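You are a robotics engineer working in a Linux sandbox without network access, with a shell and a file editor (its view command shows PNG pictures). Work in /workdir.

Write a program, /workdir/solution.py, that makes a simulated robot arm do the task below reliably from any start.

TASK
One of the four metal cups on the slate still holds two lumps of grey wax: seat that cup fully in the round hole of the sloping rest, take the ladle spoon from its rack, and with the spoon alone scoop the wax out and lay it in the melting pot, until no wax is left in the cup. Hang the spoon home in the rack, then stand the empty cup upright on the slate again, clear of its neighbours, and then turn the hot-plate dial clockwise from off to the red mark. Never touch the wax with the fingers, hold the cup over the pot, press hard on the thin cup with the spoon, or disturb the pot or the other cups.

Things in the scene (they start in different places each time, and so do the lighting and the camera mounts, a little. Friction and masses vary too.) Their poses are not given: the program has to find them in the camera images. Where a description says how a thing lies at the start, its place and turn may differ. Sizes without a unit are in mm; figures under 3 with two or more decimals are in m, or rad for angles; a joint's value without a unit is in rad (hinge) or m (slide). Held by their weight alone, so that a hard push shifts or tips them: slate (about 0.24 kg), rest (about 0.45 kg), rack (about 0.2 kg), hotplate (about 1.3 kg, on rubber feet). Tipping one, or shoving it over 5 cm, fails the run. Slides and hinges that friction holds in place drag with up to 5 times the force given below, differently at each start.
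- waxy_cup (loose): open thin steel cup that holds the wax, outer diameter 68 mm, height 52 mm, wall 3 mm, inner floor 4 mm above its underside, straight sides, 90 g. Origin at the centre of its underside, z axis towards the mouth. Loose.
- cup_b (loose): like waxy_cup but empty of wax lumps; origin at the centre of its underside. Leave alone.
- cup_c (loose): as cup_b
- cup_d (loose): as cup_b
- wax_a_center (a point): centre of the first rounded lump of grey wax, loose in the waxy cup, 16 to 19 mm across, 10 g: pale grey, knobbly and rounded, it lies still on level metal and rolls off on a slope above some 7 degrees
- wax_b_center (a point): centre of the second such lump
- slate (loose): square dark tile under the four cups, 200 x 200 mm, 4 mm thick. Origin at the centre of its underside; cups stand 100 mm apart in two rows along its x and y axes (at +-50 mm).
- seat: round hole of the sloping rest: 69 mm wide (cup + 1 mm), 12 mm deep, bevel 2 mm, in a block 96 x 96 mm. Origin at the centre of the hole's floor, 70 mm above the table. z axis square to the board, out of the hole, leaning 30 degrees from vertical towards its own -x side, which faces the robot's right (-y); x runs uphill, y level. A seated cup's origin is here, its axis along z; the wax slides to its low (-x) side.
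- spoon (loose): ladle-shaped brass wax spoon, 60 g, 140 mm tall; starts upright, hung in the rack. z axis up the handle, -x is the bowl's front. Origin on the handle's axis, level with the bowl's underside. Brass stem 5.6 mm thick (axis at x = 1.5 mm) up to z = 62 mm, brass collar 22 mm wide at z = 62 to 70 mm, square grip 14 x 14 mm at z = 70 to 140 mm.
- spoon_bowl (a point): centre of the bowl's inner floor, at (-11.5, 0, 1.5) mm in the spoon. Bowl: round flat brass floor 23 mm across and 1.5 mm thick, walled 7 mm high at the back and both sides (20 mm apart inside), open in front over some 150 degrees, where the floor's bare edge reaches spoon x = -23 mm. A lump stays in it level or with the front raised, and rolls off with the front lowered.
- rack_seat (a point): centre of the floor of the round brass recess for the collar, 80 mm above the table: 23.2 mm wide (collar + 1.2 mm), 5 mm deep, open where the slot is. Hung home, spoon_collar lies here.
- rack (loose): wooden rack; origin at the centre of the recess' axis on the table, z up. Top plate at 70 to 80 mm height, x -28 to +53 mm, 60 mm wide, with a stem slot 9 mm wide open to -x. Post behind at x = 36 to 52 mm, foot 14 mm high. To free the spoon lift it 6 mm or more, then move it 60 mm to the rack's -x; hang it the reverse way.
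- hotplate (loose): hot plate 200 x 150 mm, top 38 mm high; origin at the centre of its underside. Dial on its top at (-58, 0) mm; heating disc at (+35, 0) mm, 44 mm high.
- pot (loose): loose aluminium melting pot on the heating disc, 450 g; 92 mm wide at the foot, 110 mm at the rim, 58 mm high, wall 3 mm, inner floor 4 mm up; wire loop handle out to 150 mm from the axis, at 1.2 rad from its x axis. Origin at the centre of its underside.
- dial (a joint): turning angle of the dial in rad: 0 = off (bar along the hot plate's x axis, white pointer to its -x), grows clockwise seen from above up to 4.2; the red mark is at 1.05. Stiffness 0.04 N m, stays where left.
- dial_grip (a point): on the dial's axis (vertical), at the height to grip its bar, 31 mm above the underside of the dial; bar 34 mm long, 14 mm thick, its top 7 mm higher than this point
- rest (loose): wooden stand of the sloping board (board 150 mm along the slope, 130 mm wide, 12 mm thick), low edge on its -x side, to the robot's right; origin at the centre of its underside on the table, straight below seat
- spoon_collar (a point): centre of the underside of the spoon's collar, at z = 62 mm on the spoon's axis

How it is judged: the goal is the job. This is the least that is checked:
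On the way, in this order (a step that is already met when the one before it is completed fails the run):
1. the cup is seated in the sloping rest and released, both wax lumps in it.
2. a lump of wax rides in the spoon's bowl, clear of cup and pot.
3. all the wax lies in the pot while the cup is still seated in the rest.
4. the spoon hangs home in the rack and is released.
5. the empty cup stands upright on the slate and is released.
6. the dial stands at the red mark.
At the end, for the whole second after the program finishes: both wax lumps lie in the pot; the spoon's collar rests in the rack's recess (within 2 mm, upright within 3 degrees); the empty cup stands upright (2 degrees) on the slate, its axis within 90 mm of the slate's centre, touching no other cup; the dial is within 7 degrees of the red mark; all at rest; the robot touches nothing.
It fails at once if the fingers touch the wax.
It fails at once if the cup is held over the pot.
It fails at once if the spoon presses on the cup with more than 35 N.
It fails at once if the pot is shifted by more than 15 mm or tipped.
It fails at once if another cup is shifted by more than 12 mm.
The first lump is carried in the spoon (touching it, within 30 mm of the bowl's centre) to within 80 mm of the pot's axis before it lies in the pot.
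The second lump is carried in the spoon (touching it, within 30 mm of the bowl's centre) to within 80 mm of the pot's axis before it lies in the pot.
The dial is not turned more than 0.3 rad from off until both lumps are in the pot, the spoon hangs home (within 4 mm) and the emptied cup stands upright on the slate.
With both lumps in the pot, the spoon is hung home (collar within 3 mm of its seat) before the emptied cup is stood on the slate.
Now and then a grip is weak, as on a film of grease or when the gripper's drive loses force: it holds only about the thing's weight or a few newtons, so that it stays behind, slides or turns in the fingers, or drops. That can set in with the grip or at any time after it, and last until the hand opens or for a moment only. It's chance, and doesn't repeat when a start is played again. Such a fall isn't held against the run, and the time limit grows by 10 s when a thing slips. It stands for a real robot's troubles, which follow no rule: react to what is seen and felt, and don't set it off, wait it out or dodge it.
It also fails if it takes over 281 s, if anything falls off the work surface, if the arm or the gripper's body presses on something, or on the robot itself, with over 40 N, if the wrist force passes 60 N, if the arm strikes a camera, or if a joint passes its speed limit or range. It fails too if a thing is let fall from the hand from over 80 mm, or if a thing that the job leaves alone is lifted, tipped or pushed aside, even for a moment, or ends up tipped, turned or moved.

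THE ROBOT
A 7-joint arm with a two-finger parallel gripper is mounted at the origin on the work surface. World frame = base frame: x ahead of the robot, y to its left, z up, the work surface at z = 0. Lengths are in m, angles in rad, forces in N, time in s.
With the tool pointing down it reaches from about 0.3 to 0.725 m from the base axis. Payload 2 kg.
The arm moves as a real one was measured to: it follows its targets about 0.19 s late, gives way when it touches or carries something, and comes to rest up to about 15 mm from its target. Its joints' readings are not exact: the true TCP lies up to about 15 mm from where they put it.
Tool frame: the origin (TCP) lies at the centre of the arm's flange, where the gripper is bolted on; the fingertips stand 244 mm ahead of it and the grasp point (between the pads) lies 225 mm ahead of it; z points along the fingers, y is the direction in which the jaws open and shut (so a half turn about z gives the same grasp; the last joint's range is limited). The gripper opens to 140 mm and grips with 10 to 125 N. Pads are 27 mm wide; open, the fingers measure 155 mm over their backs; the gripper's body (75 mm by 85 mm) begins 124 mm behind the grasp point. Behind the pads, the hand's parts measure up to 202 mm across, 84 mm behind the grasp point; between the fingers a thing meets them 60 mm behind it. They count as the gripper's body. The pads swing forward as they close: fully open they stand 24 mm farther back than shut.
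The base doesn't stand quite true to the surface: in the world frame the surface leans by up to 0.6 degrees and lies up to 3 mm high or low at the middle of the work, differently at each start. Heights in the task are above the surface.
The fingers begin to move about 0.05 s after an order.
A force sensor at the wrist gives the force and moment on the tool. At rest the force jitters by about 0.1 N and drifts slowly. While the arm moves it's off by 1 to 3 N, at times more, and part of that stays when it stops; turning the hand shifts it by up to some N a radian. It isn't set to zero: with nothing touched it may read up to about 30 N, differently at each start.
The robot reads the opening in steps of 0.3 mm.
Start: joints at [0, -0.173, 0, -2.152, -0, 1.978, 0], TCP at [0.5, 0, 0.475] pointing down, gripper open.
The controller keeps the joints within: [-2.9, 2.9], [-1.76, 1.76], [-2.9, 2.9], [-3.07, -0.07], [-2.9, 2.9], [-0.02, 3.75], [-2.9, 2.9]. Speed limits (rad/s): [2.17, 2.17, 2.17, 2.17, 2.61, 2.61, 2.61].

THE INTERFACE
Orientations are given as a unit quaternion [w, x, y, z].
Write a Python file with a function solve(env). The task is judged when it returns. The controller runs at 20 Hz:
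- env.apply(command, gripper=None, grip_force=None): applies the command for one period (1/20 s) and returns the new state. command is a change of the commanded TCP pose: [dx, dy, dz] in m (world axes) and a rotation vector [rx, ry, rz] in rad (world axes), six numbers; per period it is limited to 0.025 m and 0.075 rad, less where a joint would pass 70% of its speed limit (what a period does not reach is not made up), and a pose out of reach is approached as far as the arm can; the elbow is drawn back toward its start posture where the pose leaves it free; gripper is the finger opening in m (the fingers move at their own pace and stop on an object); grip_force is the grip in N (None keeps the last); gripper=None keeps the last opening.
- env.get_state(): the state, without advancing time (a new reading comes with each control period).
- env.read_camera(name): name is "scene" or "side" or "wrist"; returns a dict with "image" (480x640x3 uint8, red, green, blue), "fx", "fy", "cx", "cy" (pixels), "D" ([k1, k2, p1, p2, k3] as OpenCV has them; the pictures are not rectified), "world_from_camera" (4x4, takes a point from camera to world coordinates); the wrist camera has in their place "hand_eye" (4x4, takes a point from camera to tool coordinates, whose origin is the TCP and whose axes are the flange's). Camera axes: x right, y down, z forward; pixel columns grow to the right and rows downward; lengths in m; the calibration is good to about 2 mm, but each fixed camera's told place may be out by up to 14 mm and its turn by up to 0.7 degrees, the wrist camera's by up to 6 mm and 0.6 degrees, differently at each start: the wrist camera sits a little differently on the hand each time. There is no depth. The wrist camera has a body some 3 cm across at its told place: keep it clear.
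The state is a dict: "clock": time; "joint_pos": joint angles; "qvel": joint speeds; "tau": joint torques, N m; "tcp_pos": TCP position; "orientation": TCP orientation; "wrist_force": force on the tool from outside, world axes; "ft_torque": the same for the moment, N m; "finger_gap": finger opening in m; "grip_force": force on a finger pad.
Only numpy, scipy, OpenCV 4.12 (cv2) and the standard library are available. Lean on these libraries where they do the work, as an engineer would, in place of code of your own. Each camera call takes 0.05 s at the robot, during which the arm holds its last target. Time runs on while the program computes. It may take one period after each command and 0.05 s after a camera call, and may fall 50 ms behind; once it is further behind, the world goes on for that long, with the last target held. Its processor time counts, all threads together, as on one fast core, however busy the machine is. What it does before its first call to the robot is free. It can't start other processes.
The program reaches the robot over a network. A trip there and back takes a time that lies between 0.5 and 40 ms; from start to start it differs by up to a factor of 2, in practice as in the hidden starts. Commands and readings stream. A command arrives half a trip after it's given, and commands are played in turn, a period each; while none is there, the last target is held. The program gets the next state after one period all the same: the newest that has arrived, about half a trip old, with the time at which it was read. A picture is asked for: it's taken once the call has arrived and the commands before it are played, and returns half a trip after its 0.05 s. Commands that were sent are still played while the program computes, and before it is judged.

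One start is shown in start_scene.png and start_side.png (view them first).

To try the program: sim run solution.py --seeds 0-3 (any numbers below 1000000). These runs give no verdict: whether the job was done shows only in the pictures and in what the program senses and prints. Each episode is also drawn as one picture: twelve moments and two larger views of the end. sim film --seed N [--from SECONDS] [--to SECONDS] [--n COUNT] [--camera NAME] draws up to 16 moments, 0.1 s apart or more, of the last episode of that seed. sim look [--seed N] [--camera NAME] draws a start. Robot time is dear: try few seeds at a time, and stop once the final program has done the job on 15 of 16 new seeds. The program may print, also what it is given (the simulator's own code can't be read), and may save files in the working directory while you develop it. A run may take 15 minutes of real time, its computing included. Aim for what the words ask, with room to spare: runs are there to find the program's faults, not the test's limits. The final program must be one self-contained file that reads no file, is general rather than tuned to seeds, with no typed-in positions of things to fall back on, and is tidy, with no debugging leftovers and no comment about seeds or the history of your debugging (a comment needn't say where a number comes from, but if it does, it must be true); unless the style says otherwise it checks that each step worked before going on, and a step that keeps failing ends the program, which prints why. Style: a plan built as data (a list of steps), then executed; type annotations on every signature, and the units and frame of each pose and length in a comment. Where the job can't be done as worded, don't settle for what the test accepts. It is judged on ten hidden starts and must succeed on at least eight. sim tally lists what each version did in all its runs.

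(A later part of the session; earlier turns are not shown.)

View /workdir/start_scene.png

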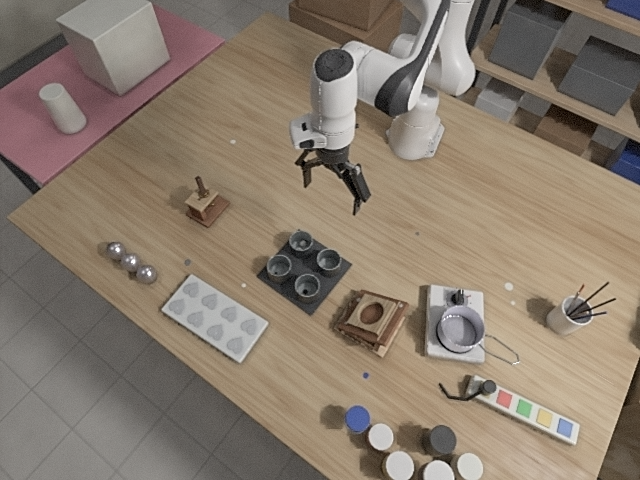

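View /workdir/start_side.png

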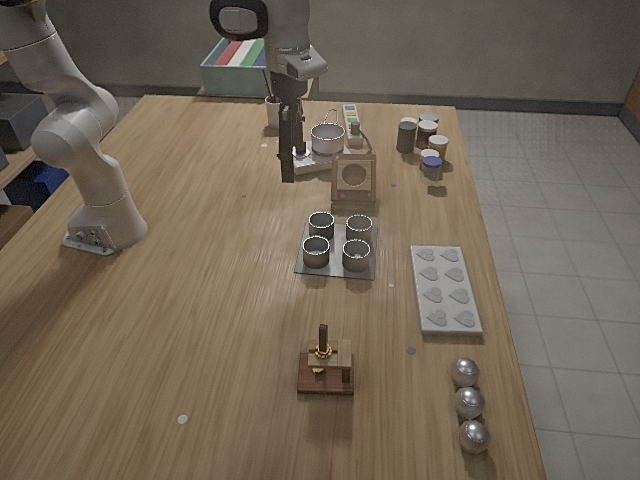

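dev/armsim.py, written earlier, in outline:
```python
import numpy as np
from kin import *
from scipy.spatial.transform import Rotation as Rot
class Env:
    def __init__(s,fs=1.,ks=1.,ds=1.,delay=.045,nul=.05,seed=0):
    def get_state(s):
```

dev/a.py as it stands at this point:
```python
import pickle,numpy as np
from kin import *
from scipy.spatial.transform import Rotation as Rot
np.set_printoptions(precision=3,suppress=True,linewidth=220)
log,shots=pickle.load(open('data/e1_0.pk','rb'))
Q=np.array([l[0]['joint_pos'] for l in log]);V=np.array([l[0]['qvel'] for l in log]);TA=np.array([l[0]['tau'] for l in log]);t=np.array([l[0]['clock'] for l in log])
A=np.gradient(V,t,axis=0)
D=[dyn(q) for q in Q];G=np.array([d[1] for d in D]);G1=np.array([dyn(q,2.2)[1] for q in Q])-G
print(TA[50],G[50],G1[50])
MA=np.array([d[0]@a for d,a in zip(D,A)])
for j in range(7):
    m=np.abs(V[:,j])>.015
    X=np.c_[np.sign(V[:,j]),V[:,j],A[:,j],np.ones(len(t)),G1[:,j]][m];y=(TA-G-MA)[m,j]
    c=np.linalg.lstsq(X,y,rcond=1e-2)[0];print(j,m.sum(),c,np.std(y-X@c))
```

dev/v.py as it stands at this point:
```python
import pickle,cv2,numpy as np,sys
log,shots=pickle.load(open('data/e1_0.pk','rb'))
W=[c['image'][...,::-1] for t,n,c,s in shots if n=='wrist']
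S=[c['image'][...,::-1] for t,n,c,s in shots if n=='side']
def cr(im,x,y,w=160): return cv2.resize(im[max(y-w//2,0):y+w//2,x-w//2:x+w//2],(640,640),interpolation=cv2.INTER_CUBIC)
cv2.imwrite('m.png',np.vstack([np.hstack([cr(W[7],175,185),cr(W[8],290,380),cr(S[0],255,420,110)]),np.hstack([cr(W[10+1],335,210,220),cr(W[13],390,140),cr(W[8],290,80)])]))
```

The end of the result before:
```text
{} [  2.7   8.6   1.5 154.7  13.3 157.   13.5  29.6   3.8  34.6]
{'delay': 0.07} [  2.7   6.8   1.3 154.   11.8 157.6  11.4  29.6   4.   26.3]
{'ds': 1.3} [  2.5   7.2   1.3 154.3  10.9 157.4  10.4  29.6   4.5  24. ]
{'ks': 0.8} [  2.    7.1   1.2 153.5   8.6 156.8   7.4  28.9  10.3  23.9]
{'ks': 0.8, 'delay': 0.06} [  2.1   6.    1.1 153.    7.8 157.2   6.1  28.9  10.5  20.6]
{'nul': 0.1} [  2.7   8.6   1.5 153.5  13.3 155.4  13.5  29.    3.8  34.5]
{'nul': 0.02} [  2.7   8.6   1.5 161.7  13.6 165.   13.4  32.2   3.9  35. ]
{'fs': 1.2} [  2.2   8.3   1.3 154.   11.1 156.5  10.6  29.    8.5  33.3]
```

```bash
cd /workdir; cat > dev/tune.py <<'E'
import numpy as np,sys
from armsim import *
from multiprocessing import Pool
F=np.array([.7,1.07,.6,.84,.81,.8,.34]);KQ=np.diag([40,30,50,25,35,25,10.]);KX=np.diag([750,750,750,15,15,15.])
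def diff(A,B): return np.r_[A[:3,3]-B[:3,3],Rot.from_matrix(A[:3,:3]@B[:3,:3].T).as_rotvec()]
class C:
    def __init__(s,env,p):
        s.env=env;s.p=p;s.s=env.get_state();s.cmd=fk(s.s['joint_pos'])[0];s.ref=s.cmd.copy();s.I=np.zeros(7);s.B=np.zeros(7);s.E=[];s.v=np.zeros(6)
    def step(s,ref):
        p=s.p;T,J=fk(s.s['joint_pos']);P=np.linalg.pinv(J)
        v=diff(ref,s.ref)/.05
        e=P@diff(s.ref,T);s.ref=ref
        vq=P@v
        ep=e+p['pred']*(vq-P@J@s.s['qvel'])
        u=np.clip(ep/p['eps']+vq/p['v0'],-1,1)
        ue=np.clip(ep/p['eps2'],-1,1)
        s.I=np.clip(s.I+.05*p['ki']*ue,-p['im'],p['im'])
        K=KQ+J.T@KX@J
        off=J@(np.linalg.solve(K,F*(p['c']*u+s.I))+p['kp']*np.clip(ep,-.01,.01))+p['lead']*v
        d=diff(ref,s.cmd)+off
        s.cmd[:3,3]+=d[:3];s.cmd[:3,:3]=Rot.from_rotvec(d[3:]).as_matrix()@s.cmd[:3,:3]
        s.s=s.env.apply(d);T=fk(s.s['joint_pos'])[0]
        s.E.append(np.linalg.norm((T-ref)@[0,0,.33,1]))
    def go(s,B,t,hold=0):
        A=s.ref.copy();tip=np.array([0,0,.33,1]);rv=diff(B,A)[3:];n=int(t*20);s.E=[]
        for i in range(1,n+1+hold):
            u=min(i/n,1);u=u**3*(10-15*u+6*u*u);T=np.eye(4);T[:3,:3]=Rot.from_rotvec(rv*u).as_matrix()@A[:3,:3]
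            T[:3,3]=((1-u)*A@tip+u*B@tip)[:3]-T[:3,2]*.33;s.step(T)
        return np.array(s.E)*1e3
def pose(p,yaw,tilt):
    T=np.eye(4);T[:3,:3]=Rot.from_euler('ZYX',[yaw,-tilt,180],degrees=True).as_matrix();T[:3,3]=np.array(p)-.33*T[:3,2];return T
def run(p,show=False):
    out=[]
    for kw in (dict(fs=.8,ks=1,ds=1.1,delay=.07),dict(fs=1.25,ks=.85,ds=1.2,delay=.08)):
        c=C(Env(**kw),p);r=[]
        for a,t,big in [(((.6,.05,.16),90,30),2.5,1),(((.6,.08,.09),90,30),2,0),(((.6,.06,.08),90,30),2,0),(((.6,.05,.1),90,0),3,0),(((.602,.05,.1),90,0),.5,0),(((.6,.052,.1),90,0),.5,0),(((.45,-.4,.1),0,0),3,1),(((.45,-.4,.05),0,0),2,0),(((.5,-.41,.05),0,0),2,0)]:
            E=c.go(pose(*a),t,20);r.append((0 if big else E[:-20].max(),E[-10:].max()))
        out.append(r)
    out=np.array(out)
    if show: print(np.round(out.transpose(0,2,1),2))
    return out[...,0].mean()+2*out[...,1].mean()
if __name__=='__main__':
    p=dict(pred=.08,eps=.002,v0=.02,eps2=.002,ki=1.,im=1.,c=.6,kp=.3,lead=.16);best=run(p,1);rng=np.random.default_rng(0)
    with Pool(4) as pool:
        for it in range(25):
            c=[{k:v*np.exp(rng.normal(0,.3 if k!='lead' else .08)*(rng.random()<.5)) for k,v in p.items()} for _ in range(8)]
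            r=pool.map(run,c);i=np.argmin(r)
            if r[i]<best:best=r[i];p=c[i]
    print(best,p);run(p,1)
E
time OMP_NUM_THREADS=1 python3 dev/tune.py
```

```text
[[[ 0.    2.58  1.43  3.28  1.04  1.33  0.    1.5   1.75]
  [ 0.87  0.69  0.37  0.5   0.78  0.59  1.6   0.6   0.44]]

 [[ 0.   10.27  1.86  4.31  0.68  1.82  0.    8.96  6.06]
  [ 4.54  0.72  0.7   2.55  0.41  0.61  0.98  0.23  0.69]]]
3.1088952561633327 {'pred': np.float64(0.08278528260856516), 'eps': np.float64(0.00247448624465539), 'v0': np.float64(0.019234861801626608), 'eps2': np.float64(0.0021168644945333947), 'ki': np.float64(1.531571920014161), 'im': np.float64(1.168350744435769), 'c': np.float64(0.7943643728003146), 'kp': np.float64(0.21329965359727127), 'lead': np.float64(0.13717268043459244)}
[[[0.   2.35 1.32 2.96 1.05 1.28 0.   2.25 2.25]
  [0.75 0.25 0.25 0.6  0.87 0.28 1.05 0.58 0.11]]

 [[0.   2.71 1.14 3.82 1.66 1.63 0.   3.87 3.58]
  [1.68 1.25 0.56 0.54 0.22 1.51 0.4  0.53 0.61]]]

real	3m24.969s
user	13m3.436s
sys	0m0.182s
```

```bash
cd /workdir; python3 - <<'E'
import pickle,cv2,numpy as np
rows=[]
for s in (0,5,9,12):
    sh=pickle.load(open(f'data/start{s}.pk','rb'));im=cv2.GaussianBlur(sh[0][1]['image'].astype('f4'),(0,0),1)[100:400,120:560]
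    L=np.log(im+5);L-=np.median(L.reshape(-1,3),0)
    f=lambda x:cv2.cvtColor(np.clip(x*128+128,0,255).astype('u1'),cv2.COLOR_GRAY2BGR)
    rows.append(np.hstack([im[...,::-1].astype('u1'),f(L[...,1]),f((L[...,0]-L[...,1])*5),f((L[...,0]-L[...,2])*2)]))
cv2.imwrite('m.png',np.vstack(rows))
E
```

View /workdir/m.png

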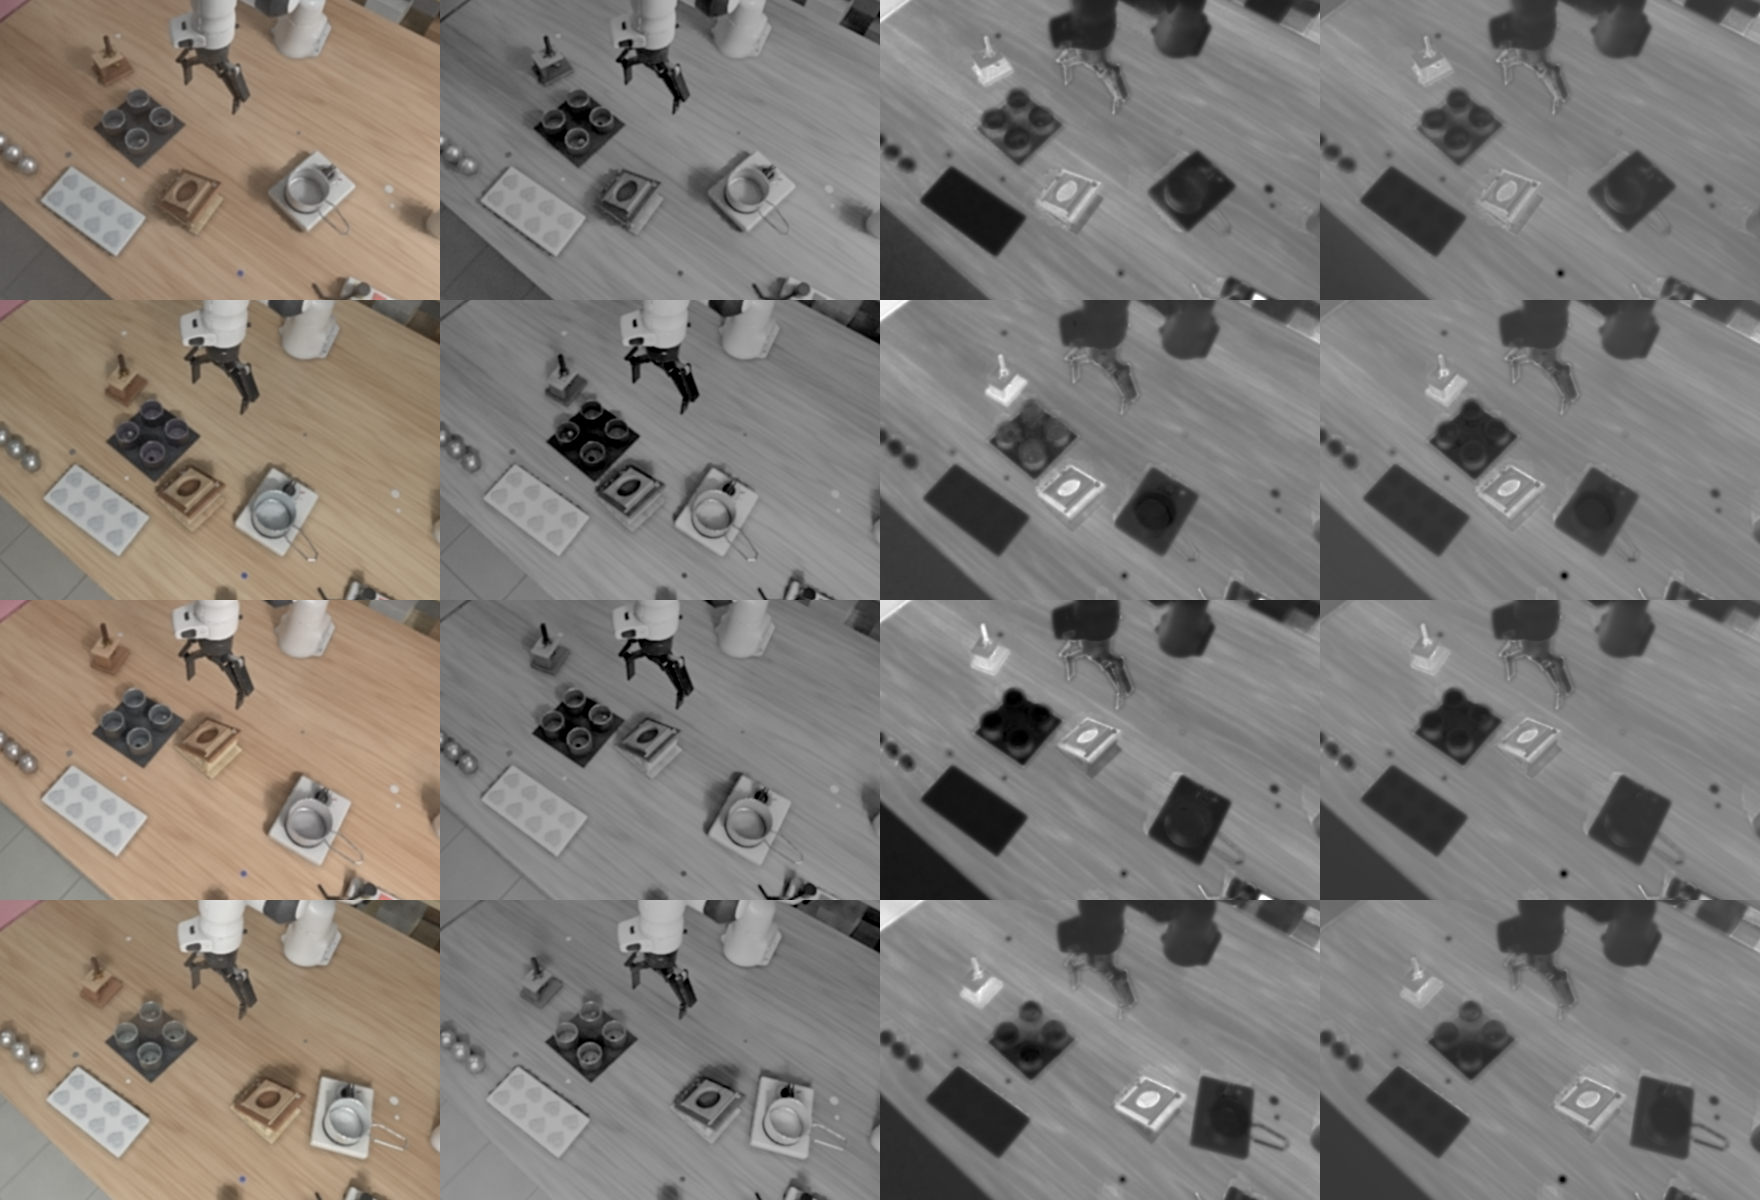

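```bash
mkdir -p /workdir/src; cd /workdir; cat > src/a_geom.py <<'E'
from __future__ import annotations

import itertools
from dataclasses import dataclass, field, replace
from typing import Any, Callable, Iterable, Sequence

import cv2
import numpy as np
from scipy.optimize import least_squares
from scipy.spatial.transform import Rotation

Array = np.ndarray
Pose = np.ndarray  # 4x4 rigid transform, m; from the thing's frame to the world unless said otherwise
MM = 1e-3          # m
DEG = np.pi / 180  # rad


class StepFailed(Exception):
    """A step's check did not pass; the message says why."""


# ---------------------------------------------------------------- geometry

def shift(x: float = 0.0, y: float = 0.0, z: float = 0.0) -> Pose:
    """Translation by (x, y, z), m."""
    pose = np.eye(4)
    pose[:3, 3] = x, y, z
    return pose


def turn(x: float = 0.0, y: float = 0.0, z: float = 0.0) -> Pose:
    """Rotation by the rotation vector (x, y, z), rad."""
    pose = np.eye(4)
    pose[:3, :3] = cv2.Rodrigues(np.array([x, y, z], float))[0]
    return pose


def inverse(pose: Pose) -> Pose:
    return np.linalg.inv(pose)


def transform(pose: Pose, points: Array | Sequence[float]) -> Array:
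    """Points (..., 3), m, from the pose's own frame to its parent frame."""
    return np.asarray(points) @ pose[:3, :3].T + pose[:3, 3]


def difference(a: Pose, b: Pose) -> Array:
    """From b to a: translation (m) and rotation vector (rad), in the parent's axes."""
    return np.r_[a[:3, 3] - b[:3, 3], Rotation.from_matrix(a[:3, :3] @ b[:3, :3].T).as_rotvec()]


def displaced(pose: Pose, delta: Array) -> Pose:
    """The pose moved by delta[:3] (m) and turned about its origin by delta[3:] (rad), parent's axes."""
    moved = turn(*delta[3:]) @ pose
    moved[:3, 3] = pose[:3, 3] + delta[:3]
    return moved


def heading(pose: Pose) -> float:
    """Direction of the pose's x axis seen from above, rad from the parent's x axis."""
    return float(np.arctan2(pose[1, 0], pose[0, 0]))


def upright(position: Array | Sequence[float], yaw: float) -> Pose:
    """Pose with z up at a position (m), turned by yaw (rad)."""
    return shift(*position) @ turn(z=yaw)


def lean(a: Pose, b: Pose) -> float:
    """Angle between the z axes of two poses, rad."""
    return float(np.arccos(np.clip(a[:3, 2] @ b[:3, 2], -1, 1)))

E
cat > src/c_vision.py <<'E'

# ---------------------------------------------------------------- vision

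LIGHT, RED, RIDGE = range(3)  # image channels: brightness, red against green, thin bright lines


class View:
    """One picture, its derived channels and its camera."""

    def __init__(self, shot: dict[str, Any], camera: Pose) -> None:
        self.camera = camera  # camera to the frame in which things are sought, m
        self.focal = np.array([shot["fx"], shot["fy"]], np.float32)   # px
        self.centre = np.array([shot["cx"], shot["cy"]], np.float32)  # px
        self.radial = float(shot["D"][0]), float(shot["D"][1])
        self.rgb = cv2.GaussianBlur(shot["image"].astype(np.float32), (0, 0), 0.8)
        light = self.rgb[..., 1] / np.median(self.rgb[::8, ::8, 1])
        red = 4 * cv2.GaussianBlur(np.log((self.rgb[..., 0] + 12) / (self.rgb[..., 1] + 12)), (0, 0), 0.8)
        self.channels = cv2.merge([light, red, light - cv2.GaussianBlur(light, (0, 0), 3)])

    def project(self, points: Array) -> Array:
        """Pixels (..., 2) of points (..., 3), m."""
        local = transform(inverse(self.camera).astype(points.dtype), points)
        ray = local[..., :2] / np.maximum(local[..., 2:], 0.01)
        r2 = np.minimum(ray[..., :1] ** 2 + ray[..., 1:] ** 2, 2)
        return ray * (1 + r2 * (self.radial[0] + r2 * self.radial[1])) * self.focal + self.centre

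    def sample(self, pixels: Array) -> Array:
        """Channel values (rows, columns, 3) at pixels (rows, columns, 2)."""
        return cv2.remap(self.channels, pixels.astype(np.float32), None, cv2.INTER_LINEAR,
                         borderMode=cv2.BORDER_REPLICATE)


@dataclass
class Edges:
    """Points on a thing's edges, in its own frame, m."""
    point: Array    # (n, 3)
    along: Array    # (n, 3) direction of the edge
    out: Array      # (n, 3) direction away from the solid
    skirt: Array    # (n,) height of the side below; where the side shows, the outline is at its foot
    channel: Array  # (n,) channel in which the edge shows
    rise: Array     # (n,) +1 if that channel grows outwards, -1 if it falls

    def __add__(self, other: Edges) -> Edges:
        return Edges(*(np.concatenate(pair) for pair in zip(vars(self).values(), vars(other).values())))

    def __getitem__(self, keep: Array | slice) -> Edges:
        return Edges(*(column[keep] for column in vars(self).values()))


def edges(point: Array, along: Array, out: Array, skirt: float, channel: int, rise: int) -> Edges:
    """Edges from points and a skirt given in mm, in the thing's frame."""
    ones = np.ones(len(point), int)
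    return Edges(point * MM, along * ones[:, None], out * ones[:, None], skirt * MM * ones,
                 channel * ones, rise * ones)


def line(a: Sequence[float], b: Sequence[float], out: Sequence[float], channel: int, rise: int,
         count: int = 12, skirt: float = 0.0) -> Edges:
    """Straight edge from a to b, mm in the thing's frame."""
    span = np.subtract(b, a, dtype=float)
    return edges(a + np.linspace(0.1, 0.9, count)[:, None] * span, span / np.linalg.norm(span),
                 np.array(out, float), skirt, channel, rise)


def rectangle(x0: float, x1: float, half_y: float, z: float, channel: int, rise: int,
              count: int = 12, skirt: float = 0.0) -> Edges:
    """Outline of a block whose top is at z, mm in the thing's frame."""
    corners = [(x0, -half_y, z), (x1, -half_y, z), (x1, half_y, z), (x0, half_y, z)]
    outs = [(0, -1, 0), (1, 0, 0), (0, 1, 0), (-1, 0, 0)]
    sides = [line(corners[i], corners[(i + 1) % 4], outs[i], channel, rise, count, skirt) for i in range(4)]
    return sum(sides[1:], sides[0])


def circle(centre: Sequence[float], radius: float, channel: int, rise: int, count: int = 40,
           skirt: float = 0.0, hole: bool = False, arc: tuple[float, float] = (0, 360)) -> Edges:
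    """Level circle, mm in the thing's frame; arc in degrees from its x axis."""
    angle = (arc[0] + (np.arange(count) + 0.5) / count * (arc[1] - arc[0])) * DEG
    radial = np.c_[np.cos(angle), np.sin(angle), 0 * angle]
    return edges(centre + radius * radial, np.cross([0, 0, 1], radial), -radial if hole else radial,
                 skirt, channel, rise)


@dataclass
class Model:
    """How a thing looks: its edges, and the boxes (two corners, mm, own frame) that can hide them."""
    edges: Edges
    boxes: Sequence[tuple[Sequence[float], Sequence[float]]] = ()

    def seen_from(self, eye: Array) -> Edges:
        """The edges that show from a point in the thing's frame, m."""
        point = self.edges.point.copy()
        point[:, 2] -= self.edges.skirt * (np.sum((eye - point) * self.edges.out, 1) > 0)
        shows = np.ones(len(point), bool)
        for box in self.boxes:
            crossing = (np.array(box)[:, None] * MM - point) / (eye - point + 1e-9)
            enter, leave = crossing.min(0).max(1), crossing.max(0).min(1)
            shows &= (enter > leave) | (enter < 0.01)
        return replace(self.edges, point=point)[shows]


def search(view: View, model: Model, guess: Pose, offsets: Array, yaws: Iterable[float],
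           width: float) -> tuple[Pose, float]:
    """Best pose, and its contrast, among the guess shifted by offsets (n, 3; m) and turned about the
    vertical by yaws (rad). The contrast is taken between points width (m) to either side of the edges."""
    best, best_score = guess, -np.inf
    for yaw in yaws:
        pose = displaced(guess, np.array([0, 0, 0, 0, 0, yaw]))
        shown = model.seen_from(transform(inverse(pose), view.camera[:3, 3]))
        ridge = shown.channel == RIDGE
        values = []
        for side in (np.where(ridge, 0, shown.rise), -shown.rise):
            points = transform(pose, shown.point + width * side[:, None] * shown.out)
            pixels = view.project(points.astype(np.float32) + offsets.astype(np.float32)[:, None])
            values.append(view.sample(pixels)[:, np.arange(len(points)), shown.channel])
        scores = np.clip(values[0] - values[1], -0.3, 0.3).mean(1) / 0.3
        if scores.max() > best_score:
            best, best_score = shift(*offsets[scores.argmax()]) @ pose, float(scores.max())
    return best, best_score


def grid(*axes: Iterable[float]) -> Array:
    return np.array(list(itertools.product(*axes)))


def span(reach: float, step: float) -> Array:
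    return np.arange(-round(reach / step), round(reach / step) + 1) * step


def match_edges(view: View, model: Model, pose: Pose, reach: float) -> tuple[Array, Array, Array, int]:
    """Seeks each edge point within reach (px) across its edge. Returns, for those found, the points
    (thing's frame, m), the pixels and the unit normals in the picture; and how many were sought."""
    shown = model.seen_from(transform(inverse(pose), view.camera[:3, 3]))
    pixel, ahead, outside = (view.project(transform(pose, shown.point + MM * direction))
                             for direction in (0, shown.along, shown.out))
    tangent = (ahead - pixel) / (np.linalg.norm(ahead - pixel, axis=1, keepdims=True) + 1e-9)
    normal = tangent[:, ::-1] * [1, -1]
    normal *= (np.sign(np.sum(normal * (outside - pixel), 1)) * shown.rise)[:, None]
    across = span(reach + 1, 0.5)
    rows = np.arange(len(pixel))
    profile = np.mean([view.sample((pixel + slide * tangent)[:, None] + across[:, None] * normal[:, None])
                       for slide in (-1.2, 0, 1.2)], 0)[rows, :, shown.channel]
    response = np.where(shown.channel[:, None] == RIDGE, 0.5 * profile[:, 1:-1], profile[:, 2:] - profile[:, :-2])
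    peak = 1 + np.argmax((response * np.exp(-0.5 * (across[1:-1] / reach) ** 2))[:, 1:-1], 1)
    for _ in range(2):
        peak = np.clip(peak + np.argmax([response[rows, peak + k] for k in (-1, 0, 1)], 0) - 1,
                       1, response.shape[1] - 2)
    before, top, after = (response[rows, peak + k] for k in (-1, 0, 1))
    offset = across[peak + 1] + 0.25 * (before - after) / np.minimum(before - 2 * top + after, -1e-9)
    inside = np.all((pixel > 4) & (pixel < np.array(view.channels.shape[1::-1]) - 5), 1)
    found = inside & (top > 0.015) & (top >= before) & (top >= after)
    return shown.point[found], (pixel + offset[:, None] * normal)[found], normal[found], int(inside.sum())


def fit(sights: Sequence[tuple[View, Model]], guess: Pose, freedom: Sequence[float],
        reaches: Sequence[float] = (6, 3, 2)) -> tuple[Pose, float]:
    """Pose that lays the models on the pictures' edges, and the share of edge points that agree.
    freedom: how far the guess may be out, x y z (m) and about x y z (rad), in the parent's axes."""
    scale, state, share = np.array(freedom), np.zeros(6), 0.0
    for reach in reaches:
        matches = [match_edges(view, model, displaced(guess, state * scale), reach) for view, model in sights]

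        def misses(x: Array) -> Array:
            pose = displaced(guess, x * scale)
            return np.concatenate([np.sum((view.project(transform(pose, points)) - pixels) * normals, 1)
                                   for (view, _), (points, pixels, normals, _) in zip(sights, matches)] + [x])

        result = least_squares(misses, state, loss="cauchy", f_scale=reach / 3, max_nfev=8)
        state = result.x
        share = np.sum(np.abs(result.fun[:-6]) < 1.2) / max(sum(match[3] for match in matches), 1)
    return displaced(guess, state * scale), float(share)

E
cat > src/d_models.py <<'E'

# ---------------------------------------------------------------- the things (mm, each in its own frame)

CUP_SPOTS = [(x, y) for x in (-50, 50) for y in (-50, 50)]  # on the slate
SLATE_OUTLINE = rectangle(-100, 100, 100, 4, LIGHT, 1, skirt=4)
SLATE = Model(sum((circle((x, y, 56), 32.5, RIDGE, 1, 24) for x, y in CUP_SPOTS), SLATE_OUTLINE),
              [((x - 32, y - 32, 4), (x + 32, y + 32, 50)) for x, y in CUP_SPOTS])
CUP = Model(circle((0, 0, 52), 32.5, RIDGE, 1, 72))
SEAT = Model(rectangle(-75, 75, 65, 0, RED, -1, skirt=12) + rectangle(-48, 48, 48, 12, RED, 1, skirt=12)
             + circle((0, 0, 10), 34.5, RED, 1, 60, skirt=10, hole=True))
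RACK_PLATE = ((-28, -30, 70), (53, 30, 80))
RACK_FOOT = rectangle(-40, 65, 43, 14, RED, -1, skirt=14)
RACK = Model(RACK_FOOT, [RACK_PLATE])
HOTPLATE = Model(rectangle(-100, 100, 75, 38, RED, 1, skirt=30), [((-10, -45, 44), (80, 45, 102))])
POT = Model(circle((0, 0, 58), 53.5, RIDGE, 1, 60))
E
cat > dev/lib.py <<'E'
import glob,pickle
exec(''.join(open(f).read() for f in sorted(glob.glob('/workdir/src/*.py'))))
np.set_printoptions(precision=2,suppress=True,linewidth=200)
def tool(s): 
    T=np.eye(4);T[:3,:3]=Rotation.from_quat(s['orientation'],scalar_first=True).as_matrix();T[:3,3]=s['tcp_pos'];return T
def draw(view,items,size=480,pad=25,txt=''):
    px=[view.project(transform(p,m.seen_from(transform(inverse(p),view.camera[:3,3])).point)) for m,p in items]
    a=np.vstack(px);c=(a.min(0)+a.max(0))/2;w=(a.max(0)-a.min(0)).max()+2*pad;k=size/w
    M=np.array([[k,0,size/2-k*c[0]],[0,k,size/2-k*c[1]]])
    im=cv2.warpAffine(np.ascontiguousarray(view.rgb[...,::-1]).astype('u1'),M,(size,size),flags=cv2.INTER_CUBIC)
    for P,col in zip(px,[(0,255,0),(255,255,0),(0,0,255),(255,0,255)]*3):
        for p in P: cv2.circle(im,tuple(np.round((M@[*p,1])*16).astype(int)),20,col,-1,cv2.LINE_AA,4)
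    cv2.putText(im,txt,(4,16),0,.5,(255,0,0),2);return im
def sheet(ims,n=4,name='m.png'):
    ims=list(ims)+[ims[0]*0]*(-len(ims)%n);cv2.imwrite('/workdir/'+name,np.vstack([np.hstack(ims[i:i+n]) for i in range(0,len(ims),n)]))
E
cat > dev/t1.py <<'E'
from lib import *
import time
log,shots=pickle.load(open('data/e1_0.pk','rb'))
W=[View(c,tool(s)@c['hand_eye']) for t,n,c,s in shots if n=='wrist']
ims=[]
for s in range(16):
    sh=pickle.load(open(f'data/start{s}.pk','rb'));c=sh[0][1];t=time.time();v=View(c,c['world_from_camera'])
    G=grid(span(.24,.012),span(.54,.012),[0]);G=G[np.hypot(G[:,0]+.52,G[:,1])<.78];it=[];o=[]
    for m,g in [(Model(SLATE_OUTLINE),shift(.52)),(SEAT,shift(.52,0,.07)@turn(z=90*DEG)@turn(y=-30*DEG)),(RACK,shift(.52)),(HOTPLATE,shift(.52))]:
        GG=G
        for _,p in it: GG=GG[np.linalg.norm(GG[:,:2]+[.52,0]-p[:2,3],axis=1)>.12]
        p,sc=search(v,Model(m.edges[::2]),g,GG,span(40*DEG,10*DEG),.01)
        p,sc=search(v,m,p,grid(span(.015,.003),span(.015,.003),[0]),span(12*DEG,3*DEG),.005)
        it.append((m,p));o.append(np.r_[p[:2,3],heading(p)/DEG,sc])
    print(s,*o,round(time.time()-t,2));ims.append(draw(v,it))
    if s==1: P1=it
sheet(ims)
ims=[]
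for k,i in [(0,9),(0,8),(1,11),(1,9),(2,7),(2,8),(3,13)]:
    m,p=P1[k];v=W[i]
    if k==0:m=SLATE
    p,sc=search(v,m,p,grid(span(.036,.004),span(.036,.004),[-.01,0,.01]),span(12*DEG,4*DEG),.004)
    p,sh=fit([(v,m)],p,[.02,.02,.01,.01,.01,.2]);print(k,p[:3,3]*1e3,heading(p)/DEG,sc,sh);ims.append(draw(v,[(m,p)],640))
sheet(ims,3,'m2.png')
E
OMP_NUM_THREADS=1 python3 dev/t1.py
```

View /workdir/m.png

View /workdir/m2.png

```text
0 [ 0.56 -0.2  -6.    0.86] [ 0.66  0.07 93.    0.63] [  0.45  -0.4  -23.     0.56] [  0.43   0.33 -13.     0.97] 0.54
1 [ 0.54 -0.22  4.    0.92] [ 0.51  0.03 97.    0.86] [  0.48  -0.48 -17.     0.83] [0.48 0.35 7.   0.99] 0.46
2 [ 0.49 -0.01 -4.    0.96] [ 0.69  0.16 83.    0.84] [ 0.6  -0.34 -2.    0.76] [0.48 0.29 3.   0.9 ] 0.46
3 [ 0.59 -0.19  0.    0.97] [ 0.59  0.17 93.    0.83] [  0.52  -0.47 -14.     0.72] [ 0.49  0.41 23.    0.83] 0.46
4 [ 0.56 -0.25 -3.    0.86] [ 0.69  0.11 87.    0.71] [  0.48  -0.47 -17.     0.62] [ 0.51  0.3  23.    0.94] 0.45
5 [ 0.6  -0.16  0.    0.95] [ 0.68  0.05 83.    0.83] [ 0.51 -0.35  7.    0.85] [0.56 0.26 4.   0.96] 0.47
6 [ 0.57 -0.06  0.    0.95] [ 0.58  0.15 90.    0.7 ] [ 0.49 -0.44 20.    0.69] [0.57 0.35 7.   0.91] 0.48
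7 [ 0.46 -0.08 -3.    0.92] [ 0.67  0.12 90.    0.71] [  0.56  -0.33 -10.     0.41] [  0.47   0.33 -10.     0.98] 0.44
8 [ 0.5  -0.11  3.    0.88] [ 0.52  0.17 87.    0.59] [  0.48  -0.35 -18.     0.49] [ 0.49  0.4  13.    0.85] 0.44
9 [ 0.58 -0.19  3.    0.88] [ 0.52  0.02 83.    0.73] [ 0.44 -0.43 13.    0.53] [0.53 0.37 6.   0.97] 0.43
10 [ 0.52 -0.2  -3.    0.9 ] [ 0.61  0.06 90.    0.72] [  0.54  -0.41 -26.     0.61] [0.46 0.46 0.   0.96] 0.42
11 [ 0.48 -0.09 -6.    0.92] [ 0.48  0.21 83.    0.78] [  0.5   -0.43 -12.     0.81] [ 0.46  0.41 14.    0.93] 0.43
12 [ 0.6  -0.16 -3.    0.75] [ 0.57  0.23 87.    0.86] [ 0.56 -0.41  7.    0.55] [ 0.46  0.41 23.    0.96] 0.42
13 [ 0.6  -0.14 -3.    0.86] [ 0.6   0.12 83.    0.82] [ 0.51 -0.38 20.    0.81] [  0.52   0.41 -13.     0.94] 0.44
14 [ 0.6  -0.13  3.    0.85] [ 0.66  0.08 83.    0.65] [ 0.54 -0.34  7.    0.59] [0.5  0.27 3.   0.88] 0.44
15 [ 0.6  -0.08 -6.    0.75] [ 0.68  0.16 93.    0.85] [ 0.49 -0.32 -9.    0.85] [ 0.45  0.3  -7.    0.91] 0.4
0 [ 542.6  -234.22    3.72] 3.9641690102552274 0.5457886457443237 0.8492063492063492
0 [ 532.45 -234.06   -0.77] 4.011222096093347 0.5374827980995178 0.9852941176470589
1 [513.24  21.87  69.36] 96.71544082628141 0.9072301387786865 0.8846153846153846
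1 [508.6   12.64  69.34] 96.78601119577316 0.9255951046943665 0.7692307692307693
2 [ 466.79 -500.85   22.1 ] -19.385058008330994 0.9299381375312805 1.0
2 [ 463.22 -493.76   23.99] -18.94059724234793 0.9607086181640625 0.90625
3 [484.07 338.22  -3.97] 7.2261260935902465 0.9522508382797241 0.8947368421052632
```

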